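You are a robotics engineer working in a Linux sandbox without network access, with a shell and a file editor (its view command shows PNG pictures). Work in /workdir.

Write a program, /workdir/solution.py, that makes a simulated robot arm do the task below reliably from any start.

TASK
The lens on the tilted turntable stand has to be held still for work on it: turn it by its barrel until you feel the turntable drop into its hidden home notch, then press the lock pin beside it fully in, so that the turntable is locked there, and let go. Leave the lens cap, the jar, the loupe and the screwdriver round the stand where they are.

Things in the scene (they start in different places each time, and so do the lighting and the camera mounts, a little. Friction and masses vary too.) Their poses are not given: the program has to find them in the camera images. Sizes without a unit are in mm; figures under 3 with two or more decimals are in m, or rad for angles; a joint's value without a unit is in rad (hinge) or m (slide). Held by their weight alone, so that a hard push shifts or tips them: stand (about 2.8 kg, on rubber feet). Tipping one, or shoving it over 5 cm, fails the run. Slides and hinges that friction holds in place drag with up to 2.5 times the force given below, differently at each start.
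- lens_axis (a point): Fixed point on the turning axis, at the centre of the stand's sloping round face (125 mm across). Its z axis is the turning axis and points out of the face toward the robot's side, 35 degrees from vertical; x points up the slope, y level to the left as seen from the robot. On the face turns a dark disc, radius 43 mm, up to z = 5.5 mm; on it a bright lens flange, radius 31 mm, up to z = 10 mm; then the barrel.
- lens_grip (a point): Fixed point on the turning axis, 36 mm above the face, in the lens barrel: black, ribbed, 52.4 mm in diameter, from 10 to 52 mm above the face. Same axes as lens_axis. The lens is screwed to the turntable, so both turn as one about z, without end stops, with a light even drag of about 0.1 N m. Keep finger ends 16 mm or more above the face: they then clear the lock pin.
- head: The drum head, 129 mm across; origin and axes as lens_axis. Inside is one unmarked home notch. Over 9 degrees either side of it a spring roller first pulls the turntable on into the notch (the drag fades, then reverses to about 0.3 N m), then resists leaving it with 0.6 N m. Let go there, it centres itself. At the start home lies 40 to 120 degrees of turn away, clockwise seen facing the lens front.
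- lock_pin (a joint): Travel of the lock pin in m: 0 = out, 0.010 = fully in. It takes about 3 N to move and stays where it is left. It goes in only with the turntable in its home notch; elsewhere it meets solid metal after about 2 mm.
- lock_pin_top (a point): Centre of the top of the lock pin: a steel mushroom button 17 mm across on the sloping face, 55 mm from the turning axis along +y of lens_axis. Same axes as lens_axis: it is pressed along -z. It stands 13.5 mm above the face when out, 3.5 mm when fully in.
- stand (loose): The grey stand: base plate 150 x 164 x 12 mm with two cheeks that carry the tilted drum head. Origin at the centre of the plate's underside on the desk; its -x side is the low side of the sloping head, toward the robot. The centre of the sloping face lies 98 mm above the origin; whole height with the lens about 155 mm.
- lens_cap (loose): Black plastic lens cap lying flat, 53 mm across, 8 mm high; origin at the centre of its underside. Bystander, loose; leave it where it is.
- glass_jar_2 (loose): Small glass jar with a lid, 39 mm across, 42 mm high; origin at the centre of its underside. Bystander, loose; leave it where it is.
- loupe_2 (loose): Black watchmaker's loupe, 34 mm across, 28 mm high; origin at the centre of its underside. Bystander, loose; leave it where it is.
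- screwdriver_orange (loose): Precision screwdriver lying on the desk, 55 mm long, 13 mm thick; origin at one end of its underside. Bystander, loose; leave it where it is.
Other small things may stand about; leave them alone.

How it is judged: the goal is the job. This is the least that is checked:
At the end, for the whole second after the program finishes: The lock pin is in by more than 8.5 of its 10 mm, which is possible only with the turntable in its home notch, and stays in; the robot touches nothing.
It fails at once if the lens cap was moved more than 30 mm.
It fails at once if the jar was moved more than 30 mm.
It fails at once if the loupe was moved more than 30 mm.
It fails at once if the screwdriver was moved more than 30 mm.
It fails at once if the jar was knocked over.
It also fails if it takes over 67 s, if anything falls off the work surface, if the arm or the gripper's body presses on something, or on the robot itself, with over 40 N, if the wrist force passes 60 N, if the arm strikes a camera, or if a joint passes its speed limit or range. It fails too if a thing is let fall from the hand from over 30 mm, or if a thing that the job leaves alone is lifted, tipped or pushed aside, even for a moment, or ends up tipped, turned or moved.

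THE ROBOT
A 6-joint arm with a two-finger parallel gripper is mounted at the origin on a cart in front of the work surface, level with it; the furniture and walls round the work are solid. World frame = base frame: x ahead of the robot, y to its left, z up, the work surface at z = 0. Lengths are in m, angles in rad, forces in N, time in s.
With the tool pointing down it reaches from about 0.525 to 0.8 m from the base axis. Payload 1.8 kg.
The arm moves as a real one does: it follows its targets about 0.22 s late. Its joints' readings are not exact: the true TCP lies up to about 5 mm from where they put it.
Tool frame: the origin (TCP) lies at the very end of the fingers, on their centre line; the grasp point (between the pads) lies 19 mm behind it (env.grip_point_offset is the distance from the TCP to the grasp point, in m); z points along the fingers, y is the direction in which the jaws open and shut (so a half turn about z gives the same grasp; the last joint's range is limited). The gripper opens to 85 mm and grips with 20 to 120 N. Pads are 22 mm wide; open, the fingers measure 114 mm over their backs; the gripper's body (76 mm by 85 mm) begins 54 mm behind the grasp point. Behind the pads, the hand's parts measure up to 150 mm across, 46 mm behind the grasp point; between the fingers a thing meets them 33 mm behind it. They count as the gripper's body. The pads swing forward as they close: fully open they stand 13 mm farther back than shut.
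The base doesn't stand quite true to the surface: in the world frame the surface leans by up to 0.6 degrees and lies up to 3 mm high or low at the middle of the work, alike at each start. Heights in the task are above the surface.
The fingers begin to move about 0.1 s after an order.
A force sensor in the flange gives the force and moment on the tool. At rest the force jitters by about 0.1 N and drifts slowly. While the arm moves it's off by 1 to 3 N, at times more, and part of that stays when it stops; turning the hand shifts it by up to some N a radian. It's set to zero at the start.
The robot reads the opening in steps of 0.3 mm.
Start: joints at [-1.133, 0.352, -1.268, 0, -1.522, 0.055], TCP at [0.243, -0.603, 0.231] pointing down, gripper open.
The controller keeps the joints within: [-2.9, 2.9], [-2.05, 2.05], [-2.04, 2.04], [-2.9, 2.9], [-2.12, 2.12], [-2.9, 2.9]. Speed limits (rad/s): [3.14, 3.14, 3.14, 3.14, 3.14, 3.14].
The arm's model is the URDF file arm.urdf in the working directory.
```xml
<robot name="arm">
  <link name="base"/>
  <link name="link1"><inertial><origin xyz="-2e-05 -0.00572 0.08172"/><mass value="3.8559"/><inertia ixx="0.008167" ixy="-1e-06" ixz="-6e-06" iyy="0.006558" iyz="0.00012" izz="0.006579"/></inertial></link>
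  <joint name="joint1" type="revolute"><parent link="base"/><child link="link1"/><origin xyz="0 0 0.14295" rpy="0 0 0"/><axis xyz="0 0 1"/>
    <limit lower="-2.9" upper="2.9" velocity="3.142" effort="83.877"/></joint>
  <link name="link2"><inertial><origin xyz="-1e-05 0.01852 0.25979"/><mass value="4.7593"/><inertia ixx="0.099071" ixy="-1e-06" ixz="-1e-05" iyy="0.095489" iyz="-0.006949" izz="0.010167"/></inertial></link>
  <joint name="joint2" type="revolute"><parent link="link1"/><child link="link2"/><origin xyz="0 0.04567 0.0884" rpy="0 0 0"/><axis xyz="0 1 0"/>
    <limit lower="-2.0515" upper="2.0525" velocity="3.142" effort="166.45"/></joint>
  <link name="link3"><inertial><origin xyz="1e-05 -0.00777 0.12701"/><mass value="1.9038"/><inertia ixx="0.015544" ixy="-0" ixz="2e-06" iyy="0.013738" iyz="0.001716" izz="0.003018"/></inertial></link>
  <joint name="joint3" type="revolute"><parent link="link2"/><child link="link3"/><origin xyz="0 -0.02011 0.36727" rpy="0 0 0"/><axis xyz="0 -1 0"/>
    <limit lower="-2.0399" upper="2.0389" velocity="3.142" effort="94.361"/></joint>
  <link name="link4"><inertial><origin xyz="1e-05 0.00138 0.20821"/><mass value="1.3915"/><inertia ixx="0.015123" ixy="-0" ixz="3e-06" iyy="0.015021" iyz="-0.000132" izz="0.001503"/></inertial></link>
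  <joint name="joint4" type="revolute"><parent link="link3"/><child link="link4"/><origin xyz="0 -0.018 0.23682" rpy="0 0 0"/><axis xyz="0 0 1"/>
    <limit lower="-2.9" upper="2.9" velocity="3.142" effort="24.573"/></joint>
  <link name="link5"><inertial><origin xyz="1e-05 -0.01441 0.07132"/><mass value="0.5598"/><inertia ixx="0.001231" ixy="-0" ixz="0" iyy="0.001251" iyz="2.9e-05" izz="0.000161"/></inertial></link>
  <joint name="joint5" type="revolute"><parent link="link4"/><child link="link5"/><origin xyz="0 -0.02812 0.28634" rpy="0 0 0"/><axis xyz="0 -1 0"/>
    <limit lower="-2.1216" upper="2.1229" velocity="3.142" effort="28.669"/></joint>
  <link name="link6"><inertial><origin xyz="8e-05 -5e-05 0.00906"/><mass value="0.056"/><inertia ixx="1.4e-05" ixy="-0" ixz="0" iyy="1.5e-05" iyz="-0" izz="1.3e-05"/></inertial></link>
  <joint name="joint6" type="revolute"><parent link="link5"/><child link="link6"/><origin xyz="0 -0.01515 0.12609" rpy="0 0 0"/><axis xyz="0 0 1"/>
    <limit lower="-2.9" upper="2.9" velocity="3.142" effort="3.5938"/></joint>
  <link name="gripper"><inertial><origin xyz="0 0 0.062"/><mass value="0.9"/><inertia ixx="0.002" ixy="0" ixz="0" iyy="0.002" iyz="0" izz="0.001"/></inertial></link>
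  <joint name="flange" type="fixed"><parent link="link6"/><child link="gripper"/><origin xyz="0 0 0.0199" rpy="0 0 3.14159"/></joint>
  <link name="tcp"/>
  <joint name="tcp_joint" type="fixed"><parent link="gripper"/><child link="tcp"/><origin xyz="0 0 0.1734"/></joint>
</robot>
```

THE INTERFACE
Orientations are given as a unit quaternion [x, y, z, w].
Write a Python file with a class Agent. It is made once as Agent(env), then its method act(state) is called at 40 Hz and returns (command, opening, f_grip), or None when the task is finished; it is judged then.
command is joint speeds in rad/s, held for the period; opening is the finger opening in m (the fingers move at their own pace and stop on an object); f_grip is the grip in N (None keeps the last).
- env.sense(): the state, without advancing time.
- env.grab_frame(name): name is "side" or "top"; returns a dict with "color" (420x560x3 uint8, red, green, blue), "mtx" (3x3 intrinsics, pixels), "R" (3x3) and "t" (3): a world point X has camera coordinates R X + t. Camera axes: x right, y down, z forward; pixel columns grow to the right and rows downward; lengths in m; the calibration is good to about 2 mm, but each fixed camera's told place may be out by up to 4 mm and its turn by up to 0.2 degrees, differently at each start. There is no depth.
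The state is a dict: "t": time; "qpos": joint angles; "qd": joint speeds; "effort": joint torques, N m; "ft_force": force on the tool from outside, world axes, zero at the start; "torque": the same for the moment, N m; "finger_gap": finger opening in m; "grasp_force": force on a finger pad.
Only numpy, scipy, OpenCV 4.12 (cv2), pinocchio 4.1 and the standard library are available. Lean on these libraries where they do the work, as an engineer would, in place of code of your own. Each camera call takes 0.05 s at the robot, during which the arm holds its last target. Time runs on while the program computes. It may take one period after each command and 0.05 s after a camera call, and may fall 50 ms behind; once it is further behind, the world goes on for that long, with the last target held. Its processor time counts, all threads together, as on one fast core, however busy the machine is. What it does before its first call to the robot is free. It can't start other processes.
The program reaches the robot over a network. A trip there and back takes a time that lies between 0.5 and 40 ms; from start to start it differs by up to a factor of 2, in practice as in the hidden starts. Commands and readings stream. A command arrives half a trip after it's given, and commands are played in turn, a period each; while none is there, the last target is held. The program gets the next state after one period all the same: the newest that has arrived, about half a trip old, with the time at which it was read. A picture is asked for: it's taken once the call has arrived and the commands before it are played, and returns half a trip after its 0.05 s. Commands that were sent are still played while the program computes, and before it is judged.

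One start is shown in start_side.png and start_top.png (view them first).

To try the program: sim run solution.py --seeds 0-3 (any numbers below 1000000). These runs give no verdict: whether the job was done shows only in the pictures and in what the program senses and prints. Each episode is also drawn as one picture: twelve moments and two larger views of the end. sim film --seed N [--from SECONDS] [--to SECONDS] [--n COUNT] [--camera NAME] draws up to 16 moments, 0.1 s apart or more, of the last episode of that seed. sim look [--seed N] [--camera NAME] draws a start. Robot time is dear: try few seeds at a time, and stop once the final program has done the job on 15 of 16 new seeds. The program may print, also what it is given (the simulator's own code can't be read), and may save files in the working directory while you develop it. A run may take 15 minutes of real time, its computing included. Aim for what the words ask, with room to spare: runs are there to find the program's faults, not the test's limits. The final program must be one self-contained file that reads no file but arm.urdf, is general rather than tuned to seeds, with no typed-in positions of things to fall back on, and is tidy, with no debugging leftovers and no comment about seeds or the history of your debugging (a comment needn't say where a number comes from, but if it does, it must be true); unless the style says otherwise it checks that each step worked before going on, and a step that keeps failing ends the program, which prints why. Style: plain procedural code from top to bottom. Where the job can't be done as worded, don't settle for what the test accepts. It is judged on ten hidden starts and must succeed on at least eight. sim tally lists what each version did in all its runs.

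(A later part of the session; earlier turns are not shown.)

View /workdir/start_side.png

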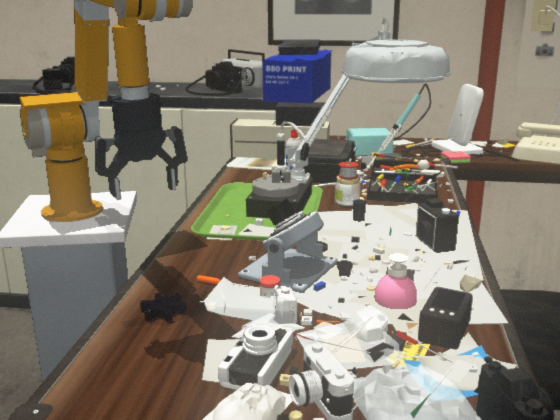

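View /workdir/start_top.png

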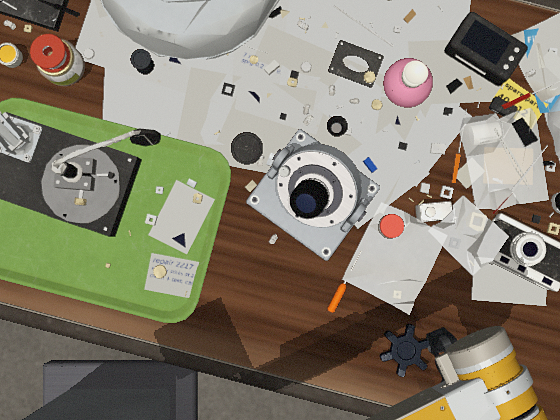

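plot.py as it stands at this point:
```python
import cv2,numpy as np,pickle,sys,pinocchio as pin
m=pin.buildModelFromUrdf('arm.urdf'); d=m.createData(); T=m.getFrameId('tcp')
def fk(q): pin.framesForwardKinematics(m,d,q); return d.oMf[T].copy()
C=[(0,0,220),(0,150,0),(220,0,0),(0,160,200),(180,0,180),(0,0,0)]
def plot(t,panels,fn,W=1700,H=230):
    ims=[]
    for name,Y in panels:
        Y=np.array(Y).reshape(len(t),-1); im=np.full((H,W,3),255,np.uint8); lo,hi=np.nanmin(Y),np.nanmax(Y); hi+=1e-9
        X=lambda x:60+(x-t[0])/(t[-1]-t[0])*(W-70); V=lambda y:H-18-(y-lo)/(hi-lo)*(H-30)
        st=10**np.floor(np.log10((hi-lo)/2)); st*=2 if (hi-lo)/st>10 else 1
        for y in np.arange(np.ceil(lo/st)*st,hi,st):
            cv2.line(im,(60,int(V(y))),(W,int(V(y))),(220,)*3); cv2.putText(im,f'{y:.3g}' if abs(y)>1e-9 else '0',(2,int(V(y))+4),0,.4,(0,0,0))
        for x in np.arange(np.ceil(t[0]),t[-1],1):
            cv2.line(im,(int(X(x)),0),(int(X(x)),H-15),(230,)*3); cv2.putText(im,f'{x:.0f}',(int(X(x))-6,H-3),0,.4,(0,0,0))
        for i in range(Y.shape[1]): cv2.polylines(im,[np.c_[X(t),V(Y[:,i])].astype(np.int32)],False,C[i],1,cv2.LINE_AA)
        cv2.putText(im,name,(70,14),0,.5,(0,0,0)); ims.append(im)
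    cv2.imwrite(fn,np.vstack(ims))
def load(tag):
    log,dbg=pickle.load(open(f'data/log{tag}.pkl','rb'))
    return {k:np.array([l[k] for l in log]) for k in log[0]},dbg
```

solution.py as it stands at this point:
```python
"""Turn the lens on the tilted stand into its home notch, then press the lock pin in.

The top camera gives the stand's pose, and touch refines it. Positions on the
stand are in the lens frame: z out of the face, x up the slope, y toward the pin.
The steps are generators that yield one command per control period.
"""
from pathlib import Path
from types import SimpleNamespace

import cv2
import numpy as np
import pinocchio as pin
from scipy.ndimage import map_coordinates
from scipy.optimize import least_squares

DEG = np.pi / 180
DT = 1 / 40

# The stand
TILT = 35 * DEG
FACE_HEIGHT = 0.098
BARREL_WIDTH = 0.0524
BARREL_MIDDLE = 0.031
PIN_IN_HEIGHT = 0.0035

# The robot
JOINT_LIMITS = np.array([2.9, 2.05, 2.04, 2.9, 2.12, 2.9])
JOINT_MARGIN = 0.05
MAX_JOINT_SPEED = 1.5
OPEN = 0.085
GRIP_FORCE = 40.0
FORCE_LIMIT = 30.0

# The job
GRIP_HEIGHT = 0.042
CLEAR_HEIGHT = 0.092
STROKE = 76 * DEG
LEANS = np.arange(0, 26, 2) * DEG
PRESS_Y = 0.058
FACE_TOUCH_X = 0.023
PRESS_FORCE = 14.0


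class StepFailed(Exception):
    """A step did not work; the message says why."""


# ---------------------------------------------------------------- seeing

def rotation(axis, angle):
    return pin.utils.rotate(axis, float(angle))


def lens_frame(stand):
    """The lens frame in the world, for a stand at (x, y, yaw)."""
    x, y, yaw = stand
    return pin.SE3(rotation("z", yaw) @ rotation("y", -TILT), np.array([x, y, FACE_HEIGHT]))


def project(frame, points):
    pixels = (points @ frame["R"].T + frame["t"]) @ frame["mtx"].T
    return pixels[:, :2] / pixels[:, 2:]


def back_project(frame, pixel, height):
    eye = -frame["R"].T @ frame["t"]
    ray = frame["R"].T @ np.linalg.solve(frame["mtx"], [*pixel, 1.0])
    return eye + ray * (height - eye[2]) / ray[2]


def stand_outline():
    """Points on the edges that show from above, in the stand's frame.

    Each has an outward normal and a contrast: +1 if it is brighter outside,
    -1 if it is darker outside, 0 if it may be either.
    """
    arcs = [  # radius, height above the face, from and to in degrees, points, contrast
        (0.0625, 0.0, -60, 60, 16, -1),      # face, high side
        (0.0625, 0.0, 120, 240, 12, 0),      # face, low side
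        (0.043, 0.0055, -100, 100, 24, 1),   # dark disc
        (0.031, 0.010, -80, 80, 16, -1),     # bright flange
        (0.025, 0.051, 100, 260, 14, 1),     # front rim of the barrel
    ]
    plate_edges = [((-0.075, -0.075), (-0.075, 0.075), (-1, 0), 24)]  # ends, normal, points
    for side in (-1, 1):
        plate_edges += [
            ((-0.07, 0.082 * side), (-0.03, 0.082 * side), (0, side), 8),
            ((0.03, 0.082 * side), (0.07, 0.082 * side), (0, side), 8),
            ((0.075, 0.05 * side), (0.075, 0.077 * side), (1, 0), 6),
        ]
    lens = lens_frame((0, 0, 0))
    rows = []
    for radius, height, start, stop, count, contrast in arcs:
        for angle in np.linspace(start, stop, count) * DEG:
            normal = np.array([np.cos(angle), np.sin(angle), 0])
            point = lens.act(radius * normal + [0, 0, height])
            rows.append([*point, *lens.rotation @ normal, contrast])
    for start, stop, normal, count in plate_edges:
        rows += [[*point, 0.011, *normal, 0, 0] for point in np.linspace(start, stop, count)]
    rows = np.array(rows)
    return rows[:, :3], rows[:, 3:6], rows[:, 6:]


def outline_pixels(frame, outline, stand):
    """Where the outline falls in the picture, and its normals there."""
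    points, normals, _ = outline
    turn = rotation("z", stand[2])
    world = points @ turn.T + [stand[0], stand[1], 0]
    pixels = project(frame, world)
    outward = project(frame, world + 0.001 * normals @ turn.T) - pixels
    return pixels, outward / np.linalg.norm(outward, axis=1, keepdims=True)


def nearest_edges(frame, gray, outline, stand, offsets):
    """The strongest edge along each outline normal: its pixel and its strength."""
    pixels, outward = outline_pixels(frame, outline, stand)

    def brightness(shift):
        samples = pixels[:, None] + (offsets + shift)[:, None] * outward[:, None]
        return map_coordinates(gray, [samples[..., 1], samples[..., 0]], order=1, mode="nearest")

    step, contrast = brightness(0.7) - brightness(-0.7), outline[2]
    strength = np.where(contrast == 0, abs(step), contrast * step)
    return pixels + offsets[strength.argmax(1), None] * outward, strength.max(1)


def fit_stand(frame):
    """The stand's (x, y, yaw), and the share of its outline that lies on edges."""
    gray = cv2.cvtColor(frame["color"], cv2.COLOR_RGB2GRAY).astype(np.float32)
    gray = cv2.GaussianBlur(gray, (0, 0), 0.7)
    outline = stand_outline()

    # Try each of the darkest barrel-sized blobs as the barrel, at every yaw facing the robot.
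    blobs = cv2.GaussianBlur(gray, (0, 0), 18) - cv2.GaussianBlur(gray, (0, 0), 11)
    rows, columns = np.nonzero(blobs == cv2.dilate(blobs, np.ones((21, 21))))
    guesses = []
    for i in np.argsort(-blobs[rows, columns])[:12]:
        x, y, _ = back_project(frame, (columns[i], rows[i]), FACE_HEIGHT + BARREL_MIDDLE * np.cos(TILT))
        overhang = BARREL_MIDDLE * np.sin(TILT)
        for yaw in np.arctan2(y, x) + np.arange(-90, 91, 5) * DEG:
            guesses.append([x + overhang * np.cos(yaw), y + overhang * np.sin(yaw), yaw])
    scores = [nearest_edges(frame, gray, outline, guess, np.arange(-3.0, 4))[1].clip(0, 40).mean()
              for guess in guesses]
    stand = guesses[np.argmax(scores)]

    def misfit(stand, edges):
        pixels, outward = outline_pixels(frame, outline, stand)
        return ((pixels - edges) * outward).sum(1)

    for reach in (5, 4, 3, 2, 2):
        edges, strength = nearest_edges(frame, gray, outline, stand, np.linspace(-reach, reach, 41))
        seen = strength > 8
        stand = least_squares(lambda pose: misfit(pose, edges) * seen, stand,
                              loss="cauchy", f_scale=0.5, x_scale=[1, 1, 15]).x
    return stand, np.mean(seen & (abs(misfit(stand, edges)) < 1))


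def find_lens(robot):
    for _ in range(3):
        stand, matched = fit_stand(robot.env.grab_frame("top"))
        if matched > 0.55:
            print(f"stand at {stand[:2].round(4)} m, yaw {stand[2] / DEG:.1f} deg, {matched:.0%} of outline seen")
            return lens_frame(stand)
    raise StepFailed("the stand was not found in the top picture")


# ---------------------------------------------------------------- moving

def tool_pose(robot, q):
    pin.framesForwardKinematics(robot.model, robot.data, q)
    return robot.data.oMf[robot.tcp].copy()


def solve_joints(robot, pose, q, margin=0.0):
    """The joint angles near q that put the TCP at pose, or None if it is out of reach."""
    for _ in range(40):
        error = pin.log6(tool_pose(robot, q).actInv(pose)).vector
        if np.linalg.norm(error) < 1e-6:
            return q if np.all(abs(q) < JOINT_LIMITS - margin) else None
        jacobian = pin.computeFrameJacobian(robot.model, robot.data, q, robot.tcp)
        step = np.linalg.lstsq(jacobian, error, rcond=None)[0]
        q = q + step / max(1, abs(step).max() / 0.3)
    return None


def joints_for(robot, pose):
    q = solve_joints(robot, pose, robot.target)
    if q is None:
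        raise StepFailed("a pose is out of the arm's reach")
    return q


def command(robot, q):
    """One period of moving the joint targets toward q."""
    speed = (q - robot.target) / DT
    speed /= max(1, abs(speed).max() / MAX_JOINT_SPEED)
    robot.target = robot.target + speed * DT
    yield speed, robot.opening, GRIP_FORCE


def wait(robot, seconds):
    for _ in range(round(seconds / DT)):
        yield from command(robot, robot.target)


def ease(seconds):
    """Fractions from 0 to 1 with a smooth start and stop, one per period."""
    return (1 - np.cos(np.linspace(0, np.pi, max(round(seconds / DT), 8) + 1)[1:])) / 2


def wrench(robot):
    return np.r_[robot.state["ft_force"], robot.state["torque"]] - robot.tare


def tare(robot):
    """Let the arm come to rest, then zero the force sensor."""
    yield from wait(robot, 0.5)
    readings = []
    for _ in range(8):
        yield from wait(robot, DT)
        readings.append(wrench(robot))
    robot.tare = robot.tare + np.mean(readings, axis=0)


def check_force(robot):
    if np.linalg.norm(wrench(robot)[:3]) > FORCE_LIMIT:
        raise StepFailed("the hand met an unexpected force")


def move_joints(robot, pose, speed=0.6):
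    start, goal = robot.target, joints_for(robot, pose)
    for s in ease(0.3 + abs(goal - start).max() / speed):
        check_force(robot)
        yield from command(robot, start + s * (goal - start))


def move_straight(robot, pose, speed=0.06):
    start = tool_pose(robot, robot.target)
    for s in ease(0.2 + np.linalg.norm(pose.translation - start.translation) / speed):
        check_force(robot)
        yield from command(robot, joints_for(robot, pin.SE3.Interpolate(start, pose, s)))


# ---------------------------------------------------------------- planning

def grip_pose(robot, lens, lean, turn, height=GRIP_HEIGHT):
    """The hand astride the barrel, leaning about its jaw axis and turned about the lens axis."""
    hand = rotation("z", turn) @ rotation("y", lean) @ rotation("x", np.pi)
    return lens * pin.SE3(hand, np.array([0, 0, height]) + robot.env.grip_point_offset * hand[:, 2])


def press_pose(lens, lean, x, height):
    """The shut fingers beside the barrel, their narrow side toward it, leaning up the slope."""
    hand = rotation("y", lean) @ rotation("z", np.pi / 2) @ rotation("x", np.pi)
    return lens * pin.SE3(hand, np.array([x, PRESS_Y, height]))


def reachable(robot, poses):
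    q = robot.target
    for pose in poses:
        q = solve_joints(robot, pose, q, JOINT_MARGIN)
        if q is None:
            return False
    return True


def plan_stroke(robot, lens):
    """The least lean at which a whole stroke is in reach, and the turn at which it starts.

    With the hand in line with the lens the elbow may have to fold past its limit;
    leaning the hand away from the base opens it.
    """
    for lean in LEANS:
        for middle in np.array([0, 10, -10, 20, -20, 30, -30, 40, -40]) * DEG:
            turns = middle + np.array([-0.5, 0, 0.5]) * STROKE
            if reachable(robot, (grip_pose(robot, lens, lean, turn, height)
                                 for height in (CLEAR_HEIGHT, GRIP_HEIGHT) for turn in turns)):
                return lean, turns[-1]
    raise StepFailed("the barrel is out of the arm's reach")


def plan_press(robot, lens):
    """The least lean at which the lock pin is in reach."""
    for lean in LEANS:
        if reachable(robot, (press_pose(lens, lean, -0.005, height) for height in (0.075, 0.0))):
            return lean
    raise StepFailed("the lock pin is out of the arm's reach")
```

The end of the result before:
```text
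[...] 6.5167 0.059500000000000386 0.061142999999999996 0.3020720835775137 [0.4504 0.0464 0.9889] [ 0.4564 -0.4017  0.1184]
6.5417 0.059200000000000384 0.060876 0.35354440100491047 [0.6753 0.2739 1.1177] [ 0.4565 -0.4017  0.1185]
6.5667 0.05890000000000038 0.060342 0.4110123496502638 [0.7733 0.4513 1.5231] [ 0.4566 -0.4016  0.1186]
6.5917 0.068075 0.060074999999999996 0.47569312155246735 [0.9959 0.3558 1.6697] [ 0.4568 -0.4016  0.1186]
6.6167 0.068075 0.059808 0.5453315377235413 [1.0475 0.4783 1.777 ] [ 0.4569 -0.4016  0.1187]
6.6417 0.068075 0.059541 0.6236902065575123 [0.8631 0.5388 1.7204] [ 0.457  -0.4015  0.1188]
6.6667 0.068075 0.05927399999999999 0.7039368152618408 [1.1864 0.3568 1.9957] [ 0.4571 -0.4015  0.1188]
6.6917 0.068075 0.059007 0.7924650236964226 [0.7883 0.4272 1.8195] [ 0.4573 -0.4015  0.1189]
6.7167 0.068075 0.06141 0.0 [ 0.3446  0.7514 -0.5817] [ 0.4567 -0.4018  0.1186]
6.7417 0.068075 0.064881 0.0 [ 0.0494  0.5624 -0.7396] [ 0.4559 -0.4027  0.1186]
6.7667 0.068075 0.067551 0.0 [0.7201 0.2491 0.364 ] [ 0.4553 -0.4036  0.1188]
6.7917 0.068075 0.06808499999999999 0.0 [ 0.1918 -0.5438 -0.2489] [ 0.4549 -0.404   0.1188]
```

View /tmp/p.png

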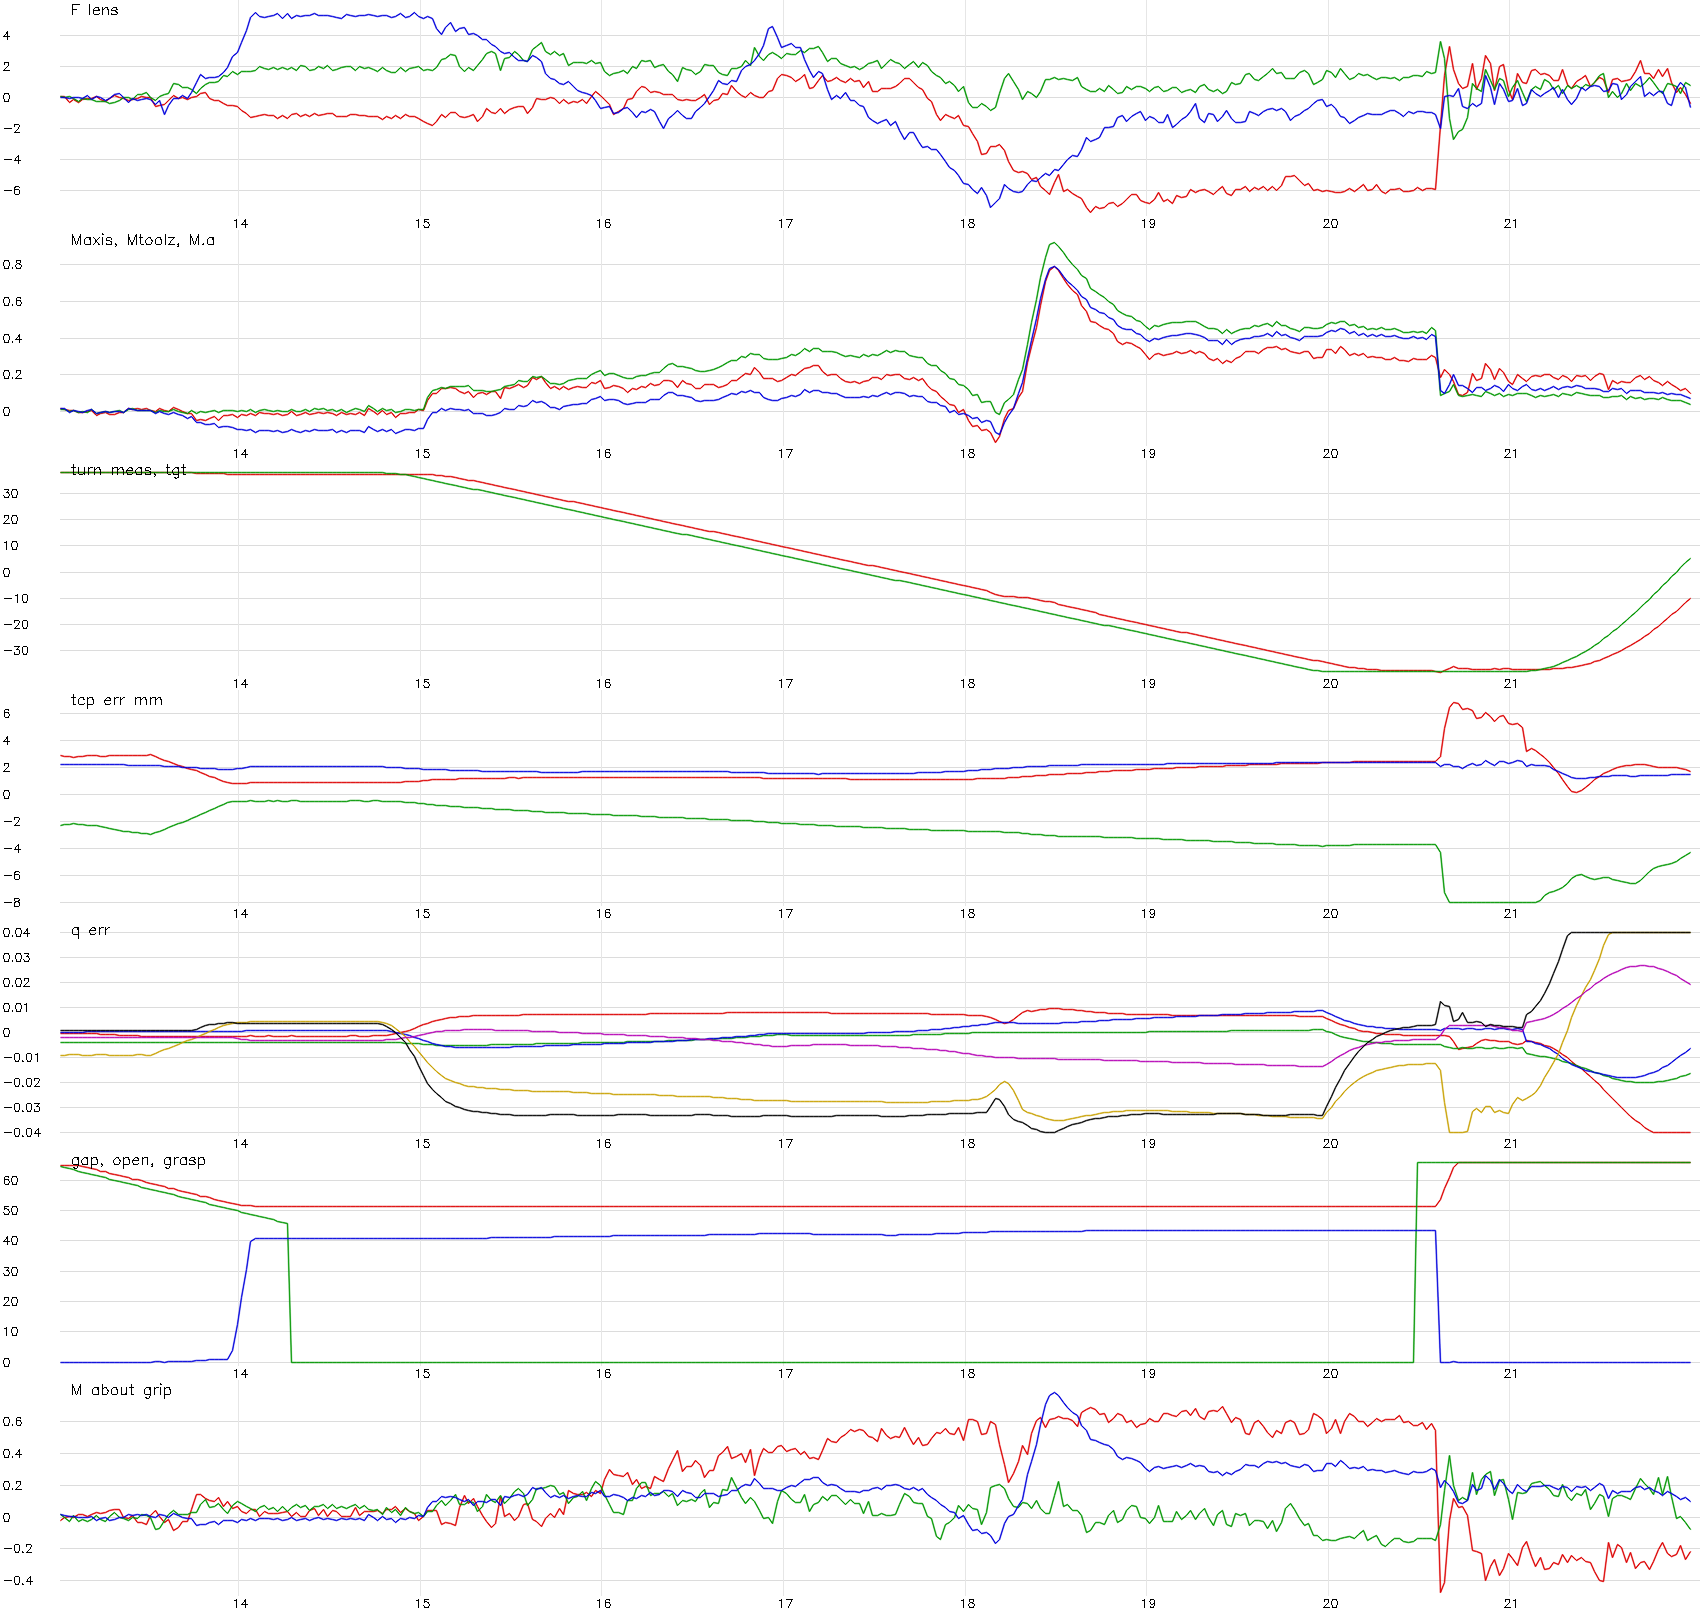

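```bash
cd /workdir; cat > p3.py <<'E'
from plot import *
np.set_printoptions(precision=2,suppress=True,linewidth=170)
D,g=load(sys.argv[1]); t=D['t']; L=pin.SE3(g['lens']); R=L.rotation
W=np.c_[D['ft_force'],D['torque']]-D['tare']
for i in range(*np.searchsorted(t,[float(sys.argv[2]),float(sys.argv[3])]),int(sys.argv[4])):
    P=fk(D['qpos'][i]); F=W[i,:3]; M=W[i,3:]+np.cross(P.act(np.array([0,0,-.1734]))-P.translation,F)
    print('%.2f'%t[i],L.actInv(P.translation)*1e3,L.actInv(fk(D['target'][i]).translation)*1e3,R.T@F,R.T@M,'%.2f %.2f'%(D['grasp_force'][i],D['finger_gap'][i]*1e3),D['ph'][i][:30])
E
python3 p3.py 4685 38.8 40.2 3; echo;  python3 p3.py 4685 43.2 45.3 3; sim film --seed 3 --from 39.9 --to 45.1 --n 2 --camera top; sim film --seed 3 --from 39.9 --to 45.1 --n 2 --camera side
```

```text
38.82 [27.03 52.87  4.72] [23.   58.    1.25] [ 0.15  0.11 -0.21] [-0.02  0.05  0.  ] 0.00 0.00 touch/command
38.89 [27.02 52.87  4.27] [23.  58.   0.8] [ 0.49 -0.41 -0.06] [ 0.08  0.08 -0.02] 0.00 0.00 touch/command
38.97 [27.03 52.87  3.82] [23.   58.    0.35] [ 0.24  0.05 -0.13] [-0.01  0.05  0.  ] 0.00 0.00 touch/command
39.04 [27.04 52.88  3.38] [23.  58.  -0.1] [ 0.5  -0.09 -0.04] [ 0.    0.09 -0.  ] 0.00 0.00 touch/command
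39.12 [27.04 52.87  2.92] [23.   58.   -0.55] [0.38 0.33 0.15] [-0.05  0.08  0.01] 0.07 0.00 touch/command
39.19 [27.09 52.88  2.66] [23. 58. -1.] [0.16 0.08 2.61] [-0.04  0.1   0.01] 1.28 -0.00 touch/command
39.27 [27.17 52.92  2.48] [23.   58.   -1.23] [-0.41  0.32  4.93] [-0.11  0.08  0.02] 2.61 -0.00 touch/command
39.34 [27.22 52.92  2.31] [23.   58.   -1.45] [-0.97  0.31  8.14] [-0.17  0.1   0.04] 4.11 -0.00 touch/command
39.42 [27.27 52.94  2.18] [23.   58.   -1.68] [-1.79 -0.36 10.64] [-0.11  0.07  0.01] 5.35 -0.00 touch/command
39.49 [27.31 52.95  2.09] [23.  58.  -1.9] [-2.26 -0.43 12.46] [-0.16  0.08  0.01] 6.30 -0.00 touch/command
39.57 [27.35 52.96  2.02] [23.   58.   -2.05] [-2.4  -0.7  14.44] [-0.15  0.12 -0.  ] 7.16 -0.00 touch/wait/command
39.64 [27.37 52.97  1.95] [23.   58.   -2.05] [-2.97 -0.83 16.21] [-0.15  0.11  0.01] 7.95 -0.00 touch/wait/command
39.72 [27.4  52.98  1.9 ] [23.   58.   -2.05] [-3.18 -1.31 17.05] [-0.1   0.13 -0.  ] 8.50 -0.00 touch/wait/command
39.79 [27.41 52.98  1.88] [23.   58.   -2.05] [-3.39 -1.32 17.75] [-0.13  0.13 -0.  ] 8.79 -0.00 touch/wait/command
39.87 [27.43 52.99  1.87] [23.   58.   -2.05] [-3.46 -1.23 18.05] [-0.17  0.13  0.  ] 8.95 -0.00 touch/wait/command
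39.94 [27.43 52.99  1.85] [23.   58.   -2.05] [-3.5  -1.43 18.17] [-0.13  0.13 -0.  ] 9.03 -0.00 touch/wait/command
40.02 [27.43 52.99  1.85] [23.   58.   -2.05] [-3.34 -1.57 18.3 ] [-0.1   0.16 -0.02] 9.07 -0.00 touch/wait/command
40.09 [27.43 52.99  1.85] [23.   58.   -1.66] [-3.36 -1.4  18.44] [-0.15  0.16 -0.01] 9.09 -0.00 move_straight/command
40.17 [27.43 52.99  1.84] [23.   58.    0.34] [-3.5  -1.29 18.36] [-0.17  0.13  0.01] 9.09 -0.00 move_straight/command

43.22 [ 0.59 53.1  21.03] [-3.  58.  17.8] [-0.07  0.09  0.23] [-0.01 -0.03  0.01] 0.00 -0.00 touch/command
43.29 [ 0.75 53.06 20.62] [-3.   58.   17.35] [-0.23  0.39  0.33] [-0.07 -0.05  0.  ] 0.00 -0.00 touch/command
43.37 [ 0.82 53.08 20.19] [-3.  58.  16.9] [-0.61 -0.16  0.13] [ 0.03 -0.1   0.  ] 0.00 -0.00 touch/command
43.44 [ 0.89 53.06 19.75] [-3.   58.   16.45] [-0.14 -0.19 -0.1 ] [ 0.04 -0.01 -0.01] 0.00 -0.00 touch/command
43.52 [ 0.93 53.08 19.32] [-3. 58. 16.] [-0.69 -0.04 -0.07] [ 0.02 -0.12  0.01] 0.00 -0.00 touch/command
43.59 [ 0.93 53.09 18.91] [-3.   58.   15.55] [-0.41  0.09  1.29] [-0.02 -0.05  0.  ] 0.63 -0.00 touch/command
43.67 [ 0.99 53.11 18.71] [-3.   58.   15.17] [-0.82 -0.45  3.86] [ 0.04 -0.01  0.  ] 1.92 -0.00 touch/command
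43.74 [ 1.05 53.13 18.54] [-3.   58.   14.95] [-1.63 -0.55  6.79] [ 0.   -0.06  0.01] 3.05 -0.00 touch/command
43.82 [ 1.05 53.14 18.1 ] [-3.   58.   14.72] [-2.1  -0.91  6.36] [ 0.03 -0.1   0.  ] 3.06 -0.00 touch/command
43.89 [ 1.06 53.14 17.65] [-3.  58.  14.5] [-2.01 -0.56  6.63] [-0.03 -0.08  0.01] 3.06 -0.00 touch/command
43.97 [ 1.05 53.14 17.25] [-3.   58.   14.27] [-1.39 -0.7   6.5 ] [-0.    0.    0.01] 3.06 -0.00 touch/command
44.04 [ 1.05 53.14 16.91] [-3.   58.   14.05] [-1.66 -0.59  6.34] [-0.01 -0.03  0.01] 3.06 -0.00 touch/command
44.12 [ 1.04 53.14 16.61] [-3.   58.   13.82] [-1.76 -0.52  6.5 ] [-0.   -0.05 -0.  ] 3.06 -0.00 touch/command
44.19 [ 1.05 53.14 16.37] [-3.  58.  13.6] [-1.91 -0.36  7.32] [-0.06 -0.08  0.01] 3.40 -0.00 touch/command
44.27 [ 1.07 53.15 16.22] [-3.   58.   13.37] [-1.88 -0.4   8.15] [-0.05 -0.05  0.  ] 3.85 -0.00 touch/command
44.34 [ 1.09 53.15 16.1 ] [-3.   58.   13.15] [-2.04 -0.35  9.27] [-0.07 -0.04  0.01] 4.30 -0.00 touch/command
44.42 [ 1.1  53.16 15.98] [-3.   58.   12.92] [-2.28 -0.59 10.11] [-0.05 -0.06  0.01] 4.77 -0.00 touch/command
44.49 [ 1.12 53.16 15.87] [-3.  58.  12.7] [-2.47 -0.78 11.25] [-0.03 -0.03  0.01] 5.26 -0.00 touch/command
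44.57 [ 1.13 53.16 15.77] [-3.   58.   12.47] [-2.89 -0.91 12.52] [-0.03 -0.08  0.02] 5.75 -0.00 touch/command
44.64 [ 1.15 53.17 15.67] [-3.   58.   12.25] [-3.04 -0.85 13.3 ] [-0.04 -0.05  0.01] 6.26 -0.00 touch/command
44.72 [ 1.18 53.17 15.58] [-3.  58.  12.1] [-3.19 -0.97 14.43] [-0.06 -0.05 -0.  ] 6.78 -0.00 touch/wait/command
44.79 [ 1.2  53.18 15.49] [-3.  58.  12.1] [-3.27 -1.09 15.54] [-0.04 -0.01  0.02] 7.30 -0.00 touch/wait/command
44.87 [ 1.21 53.18 15.42] [-3.  58.  12.1] [-3.43 -1.26 16.25] [-0.03  0.    0.03] 7.66 -0.00 touch/wait/command
44.94 [ 1.22 53.19 15.38] [-3.  58.  12.1] [-3.73 -1.43 16.78] [ 0.   -0.03 -0.  ] 7.86 -0.00 touch/wait/command
45.02 [ 1.23 53.19 15.36] [-3.  58.  12.1] [-3.76 -1.47 17.15] [-0.02 -0.04  0.01] 7.97 -0.00 touch/wait/command
45.09 [ 1.23 53.19 15.35] [-3.  58.  12.1] [-3.65 -1.44 16.98] [-0.01 -0.02 -0.  ] 8.03 -0.00 touch/wait/command
45.17 [ 1.22 53.19 15.34] [-3.  58.  12.1] [-3.81 -1.44 17.24] [-0.02 -0.04  0.01] 8.06 -0.00 touch/wait/command
45.24 [ 1.23 53.19 15.34] [-2.99 58.   12.35] [-3.67 -1.51 17.3 ] [-0.01 -0.02  0.01] 8.07 -0.00 move_straight/command
picture: /workdir/pics/part_0_3.png
picture: /workdir/pics/part_1_3.png
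```

View /workdir/pics/part_0_3.png

View /workdir/pics/part_1_3.png

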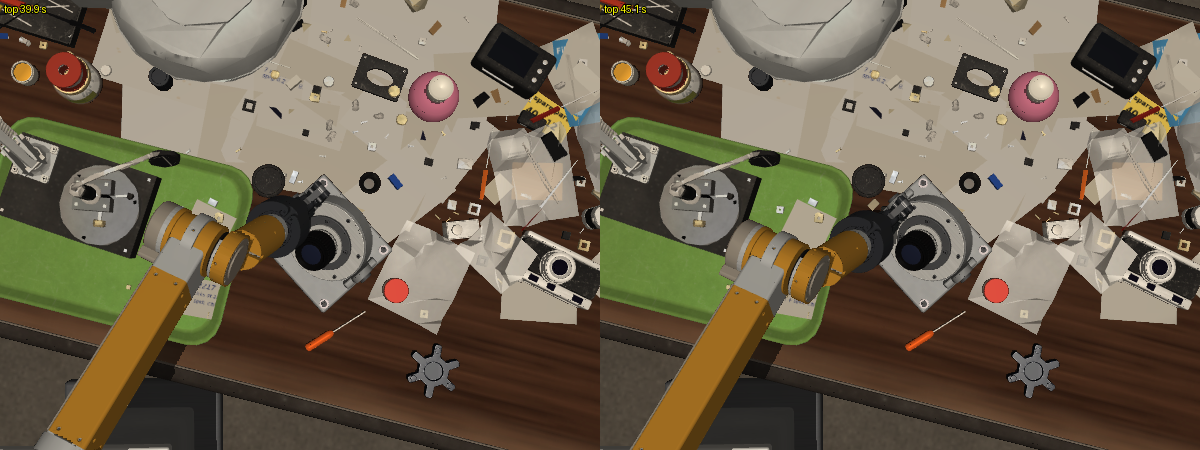

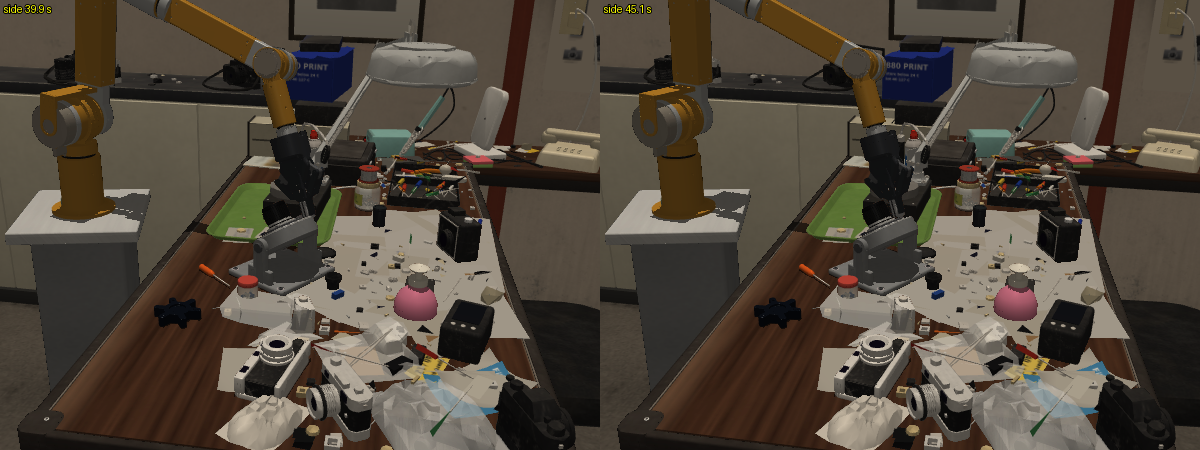

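```bash
cd /workdir; python3 - <<'E'
s=open('solution.py').read()
s=s.replace("from pathlib import Path\n","")
s=s.replace("PIN_IN_HEIGHT = 0.0035\n","PIN_TRAVEL = 0.010\nNOTCH_SWING = 0.9          # N m, from the roller's pull to its resistance\n")
a=s.index("# The job\n"); b=s.index("class StepFailed")
s=s[:a]+'''# The job; heights are above the face
GRIP_HEIGHT = 0.042        # grasp point on the barrel
CLEAR_HEIGHT = 0.092       # grasp point with the fingers clear of the lens
LOOSE = 0.070              # opening at which the fingers swing freely round the barrel
LEANS = np.arange(0, 26, 2) * DEG
STROKE = 76 * DEG
OVERLAP = 15 * DEG         # more than half the notch's width
SEARCH_SPEED = 15 * DEG
PRESS_POINT = (-0.003, 0.058)  # outboard of the pin's centre, so the fingers miss the disc
PRESS_CLEAR = 0.075        # finger ends above the lens
PRESS_START = 0.028        # finger ends above the pin
PRESS_FLOOR = -0.010
TOUCH_FORCE = 2.0
PRESS_FORCE = 14.0


'''+s[b:]
a=s.index("def command("); b=s.index("def wait(")
s=s[:a]+'''def command(robot, q):
    """One period of moving the joint targets, with their trim, toward q."""
    speed = (q + robot.trim - robot.sent) / DT
    speed /= max(1, abs(speed).max() / MAX_JOINT_SPEED)
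    robot.target, robot.sent = q, robot.sent + speed * DT
    yield speed, robot.opening, GRIP_FORCE


'''+s[b:]
a=s.index("def tare("); b=s.index("def check_force")
s=s[:a]+'''def trim_joints(robot):
    """Let the arm come to rest, then make up what its joints miss their targets by."""
    yield from wait(robot, 0.45)
    start, miss = robot.trim, robot.target - robot.state["qpos"]
    for s in ease(0.2):
        robot.trim = start + s * miss
        yield from wait(robot, DT)


def tare(robot):
    """Let the arm come to rest, then zero the force sensor."""
    yield from wait(robot, 0.4)
    readings = []
    for _ in range(6):
        yield from wait(robot, DT)
        readings.append(wrench(robot))
    robot.tare = robot.tare + np.mean(readings, axis=0)


'''+s[b:]
s=s.replace('''# ---------------------------------------------------------------- planning''','''def move_fingers(robot, opening, speed=0.03):
    steps = round(abs(opening - robot.opening) / speed / DT)
    for robot.opening in np.linspace(robot.opening, opening, steps + 2)[1:]:
        check_force(robot)
        yield from wait(robot, DT)
    yield from wait(robot, 0.2)


# ---------------------------------------------------------------- planning''').replace('''    for robot.opening in np.linspace(robot.opening, opening, steps + 2)[1:]:
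        check_force(robot)
''','''    for width in np.linspace(robot.opening, opening, steps + 2)[1:]:
        check_force(robot)
        robot.opening = width
''')
s=s.replace("def press_pose(lens, lean, x, height):","def press_pose(lens, lean, height):").replace("np.array([x, PRESS_Y, height])","np.array([*PRESS_POINT, height])")
s=s.replace("(press_pose(lens, lean, -0.005, height) for height in (0.075, 0.0))","(press_pose(lens, lean, height) for height in (PRESS_CLEAR, PRESS_FLOOR))")
s=s.rstrip()+'''


# ---------------------------------------------------------------- the barrel

def measured_turn(robot, lens):
    """The hand's turn about the lens axis, from the joint readings."""
    jaw = lens.rotation.T @ tool_pose(robot, robot.state["qpos"]).rotation[:, 1]
    return np.arctan2(jaw[0], -jaw[1])


def resisting_moment(robot, lens):
    """The moment about the lens axis with which the lens resists a clockwise turn."""
    force, moment = np.split(wrench(robot), 2)
    flange = tool_pose(robot, robot.state["qpos"]).act(np.array([0, 0, -FLANGE_TO_TCP]))
    return (moment + np.cross(flange - lens.translation, force)) @ lens.rotation[:, 2]


def turn_step(robot, lens, lean, turn):
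    """One period of turning. A hand that holds the barrel gives way to side forces."""
    check_force(robot)
    if robot.opening < BARREL_WIDTH:
        force = wrench(robot)[:3]
        robot.give = robot.give + GIVE_RATE * DT * (force - force.clip(-TOUCH_FORCE, TOUCH_FORCE))
    else:
        robot.give = 0.9 * robot.give
    pose = grip_pose(robot, lens, lean, turn)
    pose.translation = pose.translation + robot.give
    yield from command(robot, joints_for(robot, pose))


def swing(robot, lens, lean, start, stop, speed=50 * DEG):
    for s in ease(0.2 + abs(stop - start) / speed):
        yield from turn_step(robot, lens, lean, start + s * (stop - start))


def feel_barrel(robot):
    """Close until a pad touches. Gives the jaw axis and how far along it the barrel's centre lies."""
    yield from tare(robot)
    while robot.opening > BARREL_WIDTH - 0.008:
        robot.opening -= 0.018 * DT
        yield from wait(robot, DT)
        hand, gap = tool_pose(robot, robot.state["qpos"]), robot.state["finger_gap"]
        jaw = hand.rotation[:, 1]
        push = wrench(robot)[:3] @ jaw
        if abs(push) > 1.5 or robot.state["grasp_force"] > 3:
            yield from move_fingers(robot, OPEN, speed=0.1)
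            return jaw, hand.translation @ jaw + np.sign(push) * max(0, gap - BARREL_WIDTH) / 2
    raise StepFailed("the barrel is not between the fingers")


def centre_on_barrel(robot, lens, lean, start):
    """Feel the barrel at the end of the stroke and at its start. Gives the corrected lens frame."""
    jaw_a, along_a = yield from feel_barrel(robot)
    yield from swing(robot, lens, lean, start - STROKE, start)
    jaw_b, along_b = yield from feel_barrel(robot)
    axis = lens.rotation[:, 2]
    origin = np.linalg.solve([jaw_a, jaw_b, axis], [along_a, along_b, axis @ lens.translation])
    correction = np.linalg.norm(origin - lens.translation)
    if correction > 0.02:
        raise StepFailed("the barrel was felt far from where it was seen")
    print(f"barrel felt {correction * 1000:.1f} mm from where it was seen")
    return pin.SE3(lens.rotation, origin)


def grip_barrel(robot):
    robot.opening = min(robot.opening, LOOSE)
    yield from trim_joints(robot)
    yield from tare(robot)
    yield from move_fingers(robot, BARREL_WIDTH - 0.007)
    check_grip(robot)


def check_grip(robot):
    if abs(robot.state["finger_gap"] - BARREL_WIDTH) > 0.004 or robot.state["grasp_force"] < GRIP_FORCE / 3:
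        raise StepFailed("the fingers do not hold the barrel")


def search_stroke(robot, lens, lean, start):
    """Turn clockwise for one stroke at most.

    The notch shows as a quick rise of the moment, from pull to resistance, and its
    centre lies halfway up. Gives the turn reached and the turn at that centre, or None.
    """
    turn, moments, turns = start, [], []
    for tick in range(round((STROKE / SEARCH_SPEED + 0.4) / DT)):
        turn = max(start - STROKE, turn - SEARCH_SPEED * DT * min(1, (tick + 1) / 8))
        yield from turn_step(robot, lens, lean, turn)
        check_grip(robot)
        moments.append(resisting_moment(robot, lens))
        turns.append(measured_turn(robot, lens))
        recent = uniform_filter1d(moments[-24:], 3, mode="nearest")
        lowest = recent.argmin()
        rise = recent[lowest:] - recent[lowest]
        if rise[-3:].min() > NOTCH_SWING * 2 / 3:
            return turn, turns[-len(rise):][np.argmax(rise > NOTCH_SWING / 2)]
    return turn, None


def turn_into_notch(robot, lens, lean, start):
    """With the barrel held at the start of a stroke, find the notch and let go in it."""
    for _ in range(3):
        turn, centre = yield from search_stroke(robot, lens, lean, start)
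        if centre is not None:
            break
        # Turn back a little, so that the next stroke crosses the whole of a notch only just entered.
        yield from swing(robot, lens, lean, turn, turn + OVERLAP, speed=30 * DEG)
        yield from move_fingers(robot, LOOSE)
        yield from swing(robot, lens, lean, turn + OVERLAP, start)
        yield from grip_barrel(robot)
    else:
        raise StepFailed("no notch was felt in three strokes")
    yield from swing(robot, lens, lean, turn, centre, speed=15 * DEG)
    yield from wait(robot, 0.4)
    print(f"notch felt {(start - centre) / DEG:.0f} deg into the stroke; "
          f"letting go {(measured_turn(robot, lens) - centre) / DEG:+.1f} deg from its centre")
    yield from move_fingers(robot, LOOSE, speed=0.02)
    yield from move_straight(robot, grip_pose(robot, lens, lean, centre, CLEAR_HEIGHT))


def regrip_before_notch(robot, lens, lean, start):
    """From above the lens, take the barrel again and turn it back to well before the notch."""
    back = start - 25 * DEG
    robot.opening = OPEN
    yield from move_joints(robot, grip_pose(robot, lens, lean, back, CLEAR_HEIGHT), speed=0.9)
    yield from move_straight(robot, grip_pose(robot, lens, lean, back))
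    yield from grip_barrel(robot)
    yield from swing(robot, lens, lean, back, start, speed=25 * DEG)
    yield from wait(robot, 0.3)


# ---------------------------------------------------------------- the pin

def press_pin(robot, lens, lean):
    """Press the pin to its stop and draw back. Gives its top's height before and after."""
    def push():
        return wrench(robot)[:3] @ lens.rotation[:, 2]

    def measured_height():
        return lens.actInv(tool_pose(robot, robot.state["qpos"]).translation)[2]

    robot.opening = 0.0
    yield from move_joints(robot, press_pose(lens, lean, PRESS_CLEAR), speed=0.9)
    yield from move_straight(robot, press_pose(lens, lean, PRESS_START))
    yield from trim_joints(robot)
    yield from tare(robot)

    height, before = PRESS_START, measured_height()
    while push() < PRESS_FORCE and height > PRESS_FLOOR:
        if push() < TOUCH_FORCE:
            before = measured_height()
        height -= 0.008 * np.clip(1 - push() / 18, 0.2, 1) * DT
        yield from command(robot, joints_for(robot, press_pose(lens, lean, height)))
    reached_stop = push() >= PRESS_FORCE
    yield from wait(robot, 0.3)

    while push() > TOUCH_FORCE and height < PRESS_START:
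        height += 0.005 * DT
        yield from command(robot, joints_for(robot, press_pose(lens, lean, height)))
    after = measured_height()
    yield from move_straight(robot, press_pose(lens, lean, PRESS_CLEAR))
    if not reached_stop:
        raise StepFailed("the fingers missed the lock pin")
    return before, after


# ---------------------------------------------------------------- the job

def lock_lens(robot):
    lens = find_lens(robot)
    lean, start = plan_stroke(robot, lens)
    press_lean = plan_press(robot, lens)

    clear = grip_pose(robot, lens, lean, start - STROKE, CLEAR_HEIGHT)
    yield from move_joints(robot, pin.SE3(clear.rotation, clear.translation + [0, 0, 0.05]))
    yield from move_straight(robot, clear, speed=0.1)
    yield from trim_joints(robot)
    yield from move_straight(robot, grip_pose(robot, lens, lean, start - STROKE))

    lens = yield from centre_on_barrel(robot, lens, lean, start)
    yield from move_straight(robot, grip_pose(robot, lens, lean, start))
    yield from grip_barrel(robot)

    pin_out = None
    for attempt in range(2):
        if attempt > 0:
            yield from regrip_before_notch(robot, lens, lean, start)
        yield from turn_into_notch(robot, lens, lean, start)
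        before, after = yield from press_pin(robot, lens, press_lean)
        pin_out = before if pin_out is None else pin_out
        travel = pin_out - after
        print(f"the pin went in by {travel * 1000:.1f} mm")
        if travel > 0.9 * PIN_TRAVEL:
            return
        if travel > 0.5 * PIN_TRAVEL:
            raise StepFailed("the pin entered its hole but stopped short")
    raise StepFailed("the pin still meets solid metal")


def run(robot):
    robot.target = robot.sent = np.array(robot.state["qpos"])
    try:
        yield from lock_lens(robot)
        print("done: the turntable is locked in its home notch")
    except StepFailed as failure:
        print(f"stopped: {failure}")
        robot.opening = OPEN
    yield from wait(robot, 0.5)


class Agent:
    def __init__(self, env):
        model = pin.buildModelFromUrdf("arm.urdf")
        self.robot = SimpleNamespace(
            env=env, model=model, data=model.createData(), tcp=model.getFrameId("tcp"),
            state=None,
            target=None,        # joint angles wanted
            trim=np.zeros(6),   # added to them against sag and friction
            sent=None,          # joint targets as commanded so far
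            give=np.zeros(3),   # how far the hand has given way while holding the barrel
            tare=np.zeros(6),   # force sensor reading that counts as zero
            opening=OPEN)
        self.steps = run(self.robot)

    def act(self, state):
        self.robot.state = state
        return next(self.steps, None)
'''
s=s.replace("import map_coordinates","import map_coordinates, uniform_filter1d")
s=s.replace("FORCE_LIMIT = 30.0\n","FORCE_LIMIT = 25.0\nFLANGE_TO_TCP = 0.1734\nGIVE_RATE = 0.0003         # m/s per N\n")
open('solution.py','w').write(s)
E
cat > mk.sh <<'E'
sed -e 's/^    press_lean = plan_press(robot, lens)$/&; robot.lens0=lens.copy(); print("leans",lean\/DEG,start\/DEG,press_lean\/DEG); robot.dbg=dict(lens=lens.homogeneous)/' -e 's/^    lens = yield from centre_on_barrel.*$/&; robot.dbg=dict(lens=lens.homogeneous)/' solution.py | cat - logger.py > dev.py
E
sh mk.sh; sim run dev.py --seeds 3,5
```

```text
seed 3: ran (33.09 s, 0.07 s of it while the program computed)
  peaks (forces smoothed over 0.04 s; joint_speed as a share of its limit): {'wrist_N': 19.44, 'joint_speed': 0.37}
  printed:
    stand at [ 0.4686 -0.4121] m, yaw -48.6 deg, 89% of outline seen
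    leans 16.0 38.0 12.0
    barrel felt 2.2 mm from where it was seen
    notch felt 48 deg into the stroke; letting go -0.5 deg from its centre
    the pin went in by 10.1 mm
    done: the turntable is locked in its home notch
    log 4685
seed 5: ran (34.66 s, 0.06 s of it while the program computed)
  peaks (forces smoothed over 0.04 s; joint_speed as a share of its limit): {'wrist_N': 22.02, 'joint_speed': 0.38}
  printed:
    stand at [ 0.5391 -0.4244] m, yaw -38.9 deg, 87% of outline seen
    leans 2.0 28.0 2.0
    barrel felt 3.8 mm from where it was seen
    notch felt 59 deg into the stroke; letting go -0.4 deg from its centre
    the pin went in by 10.0 mm
    done: the turntable is locked in its home notch
    log 5391
seed 3 drawn, picture: /workdir/pics/film_11_3.png
seed 5 drawn, picture: /workdir/pics/film_11_5.png
2 run
```

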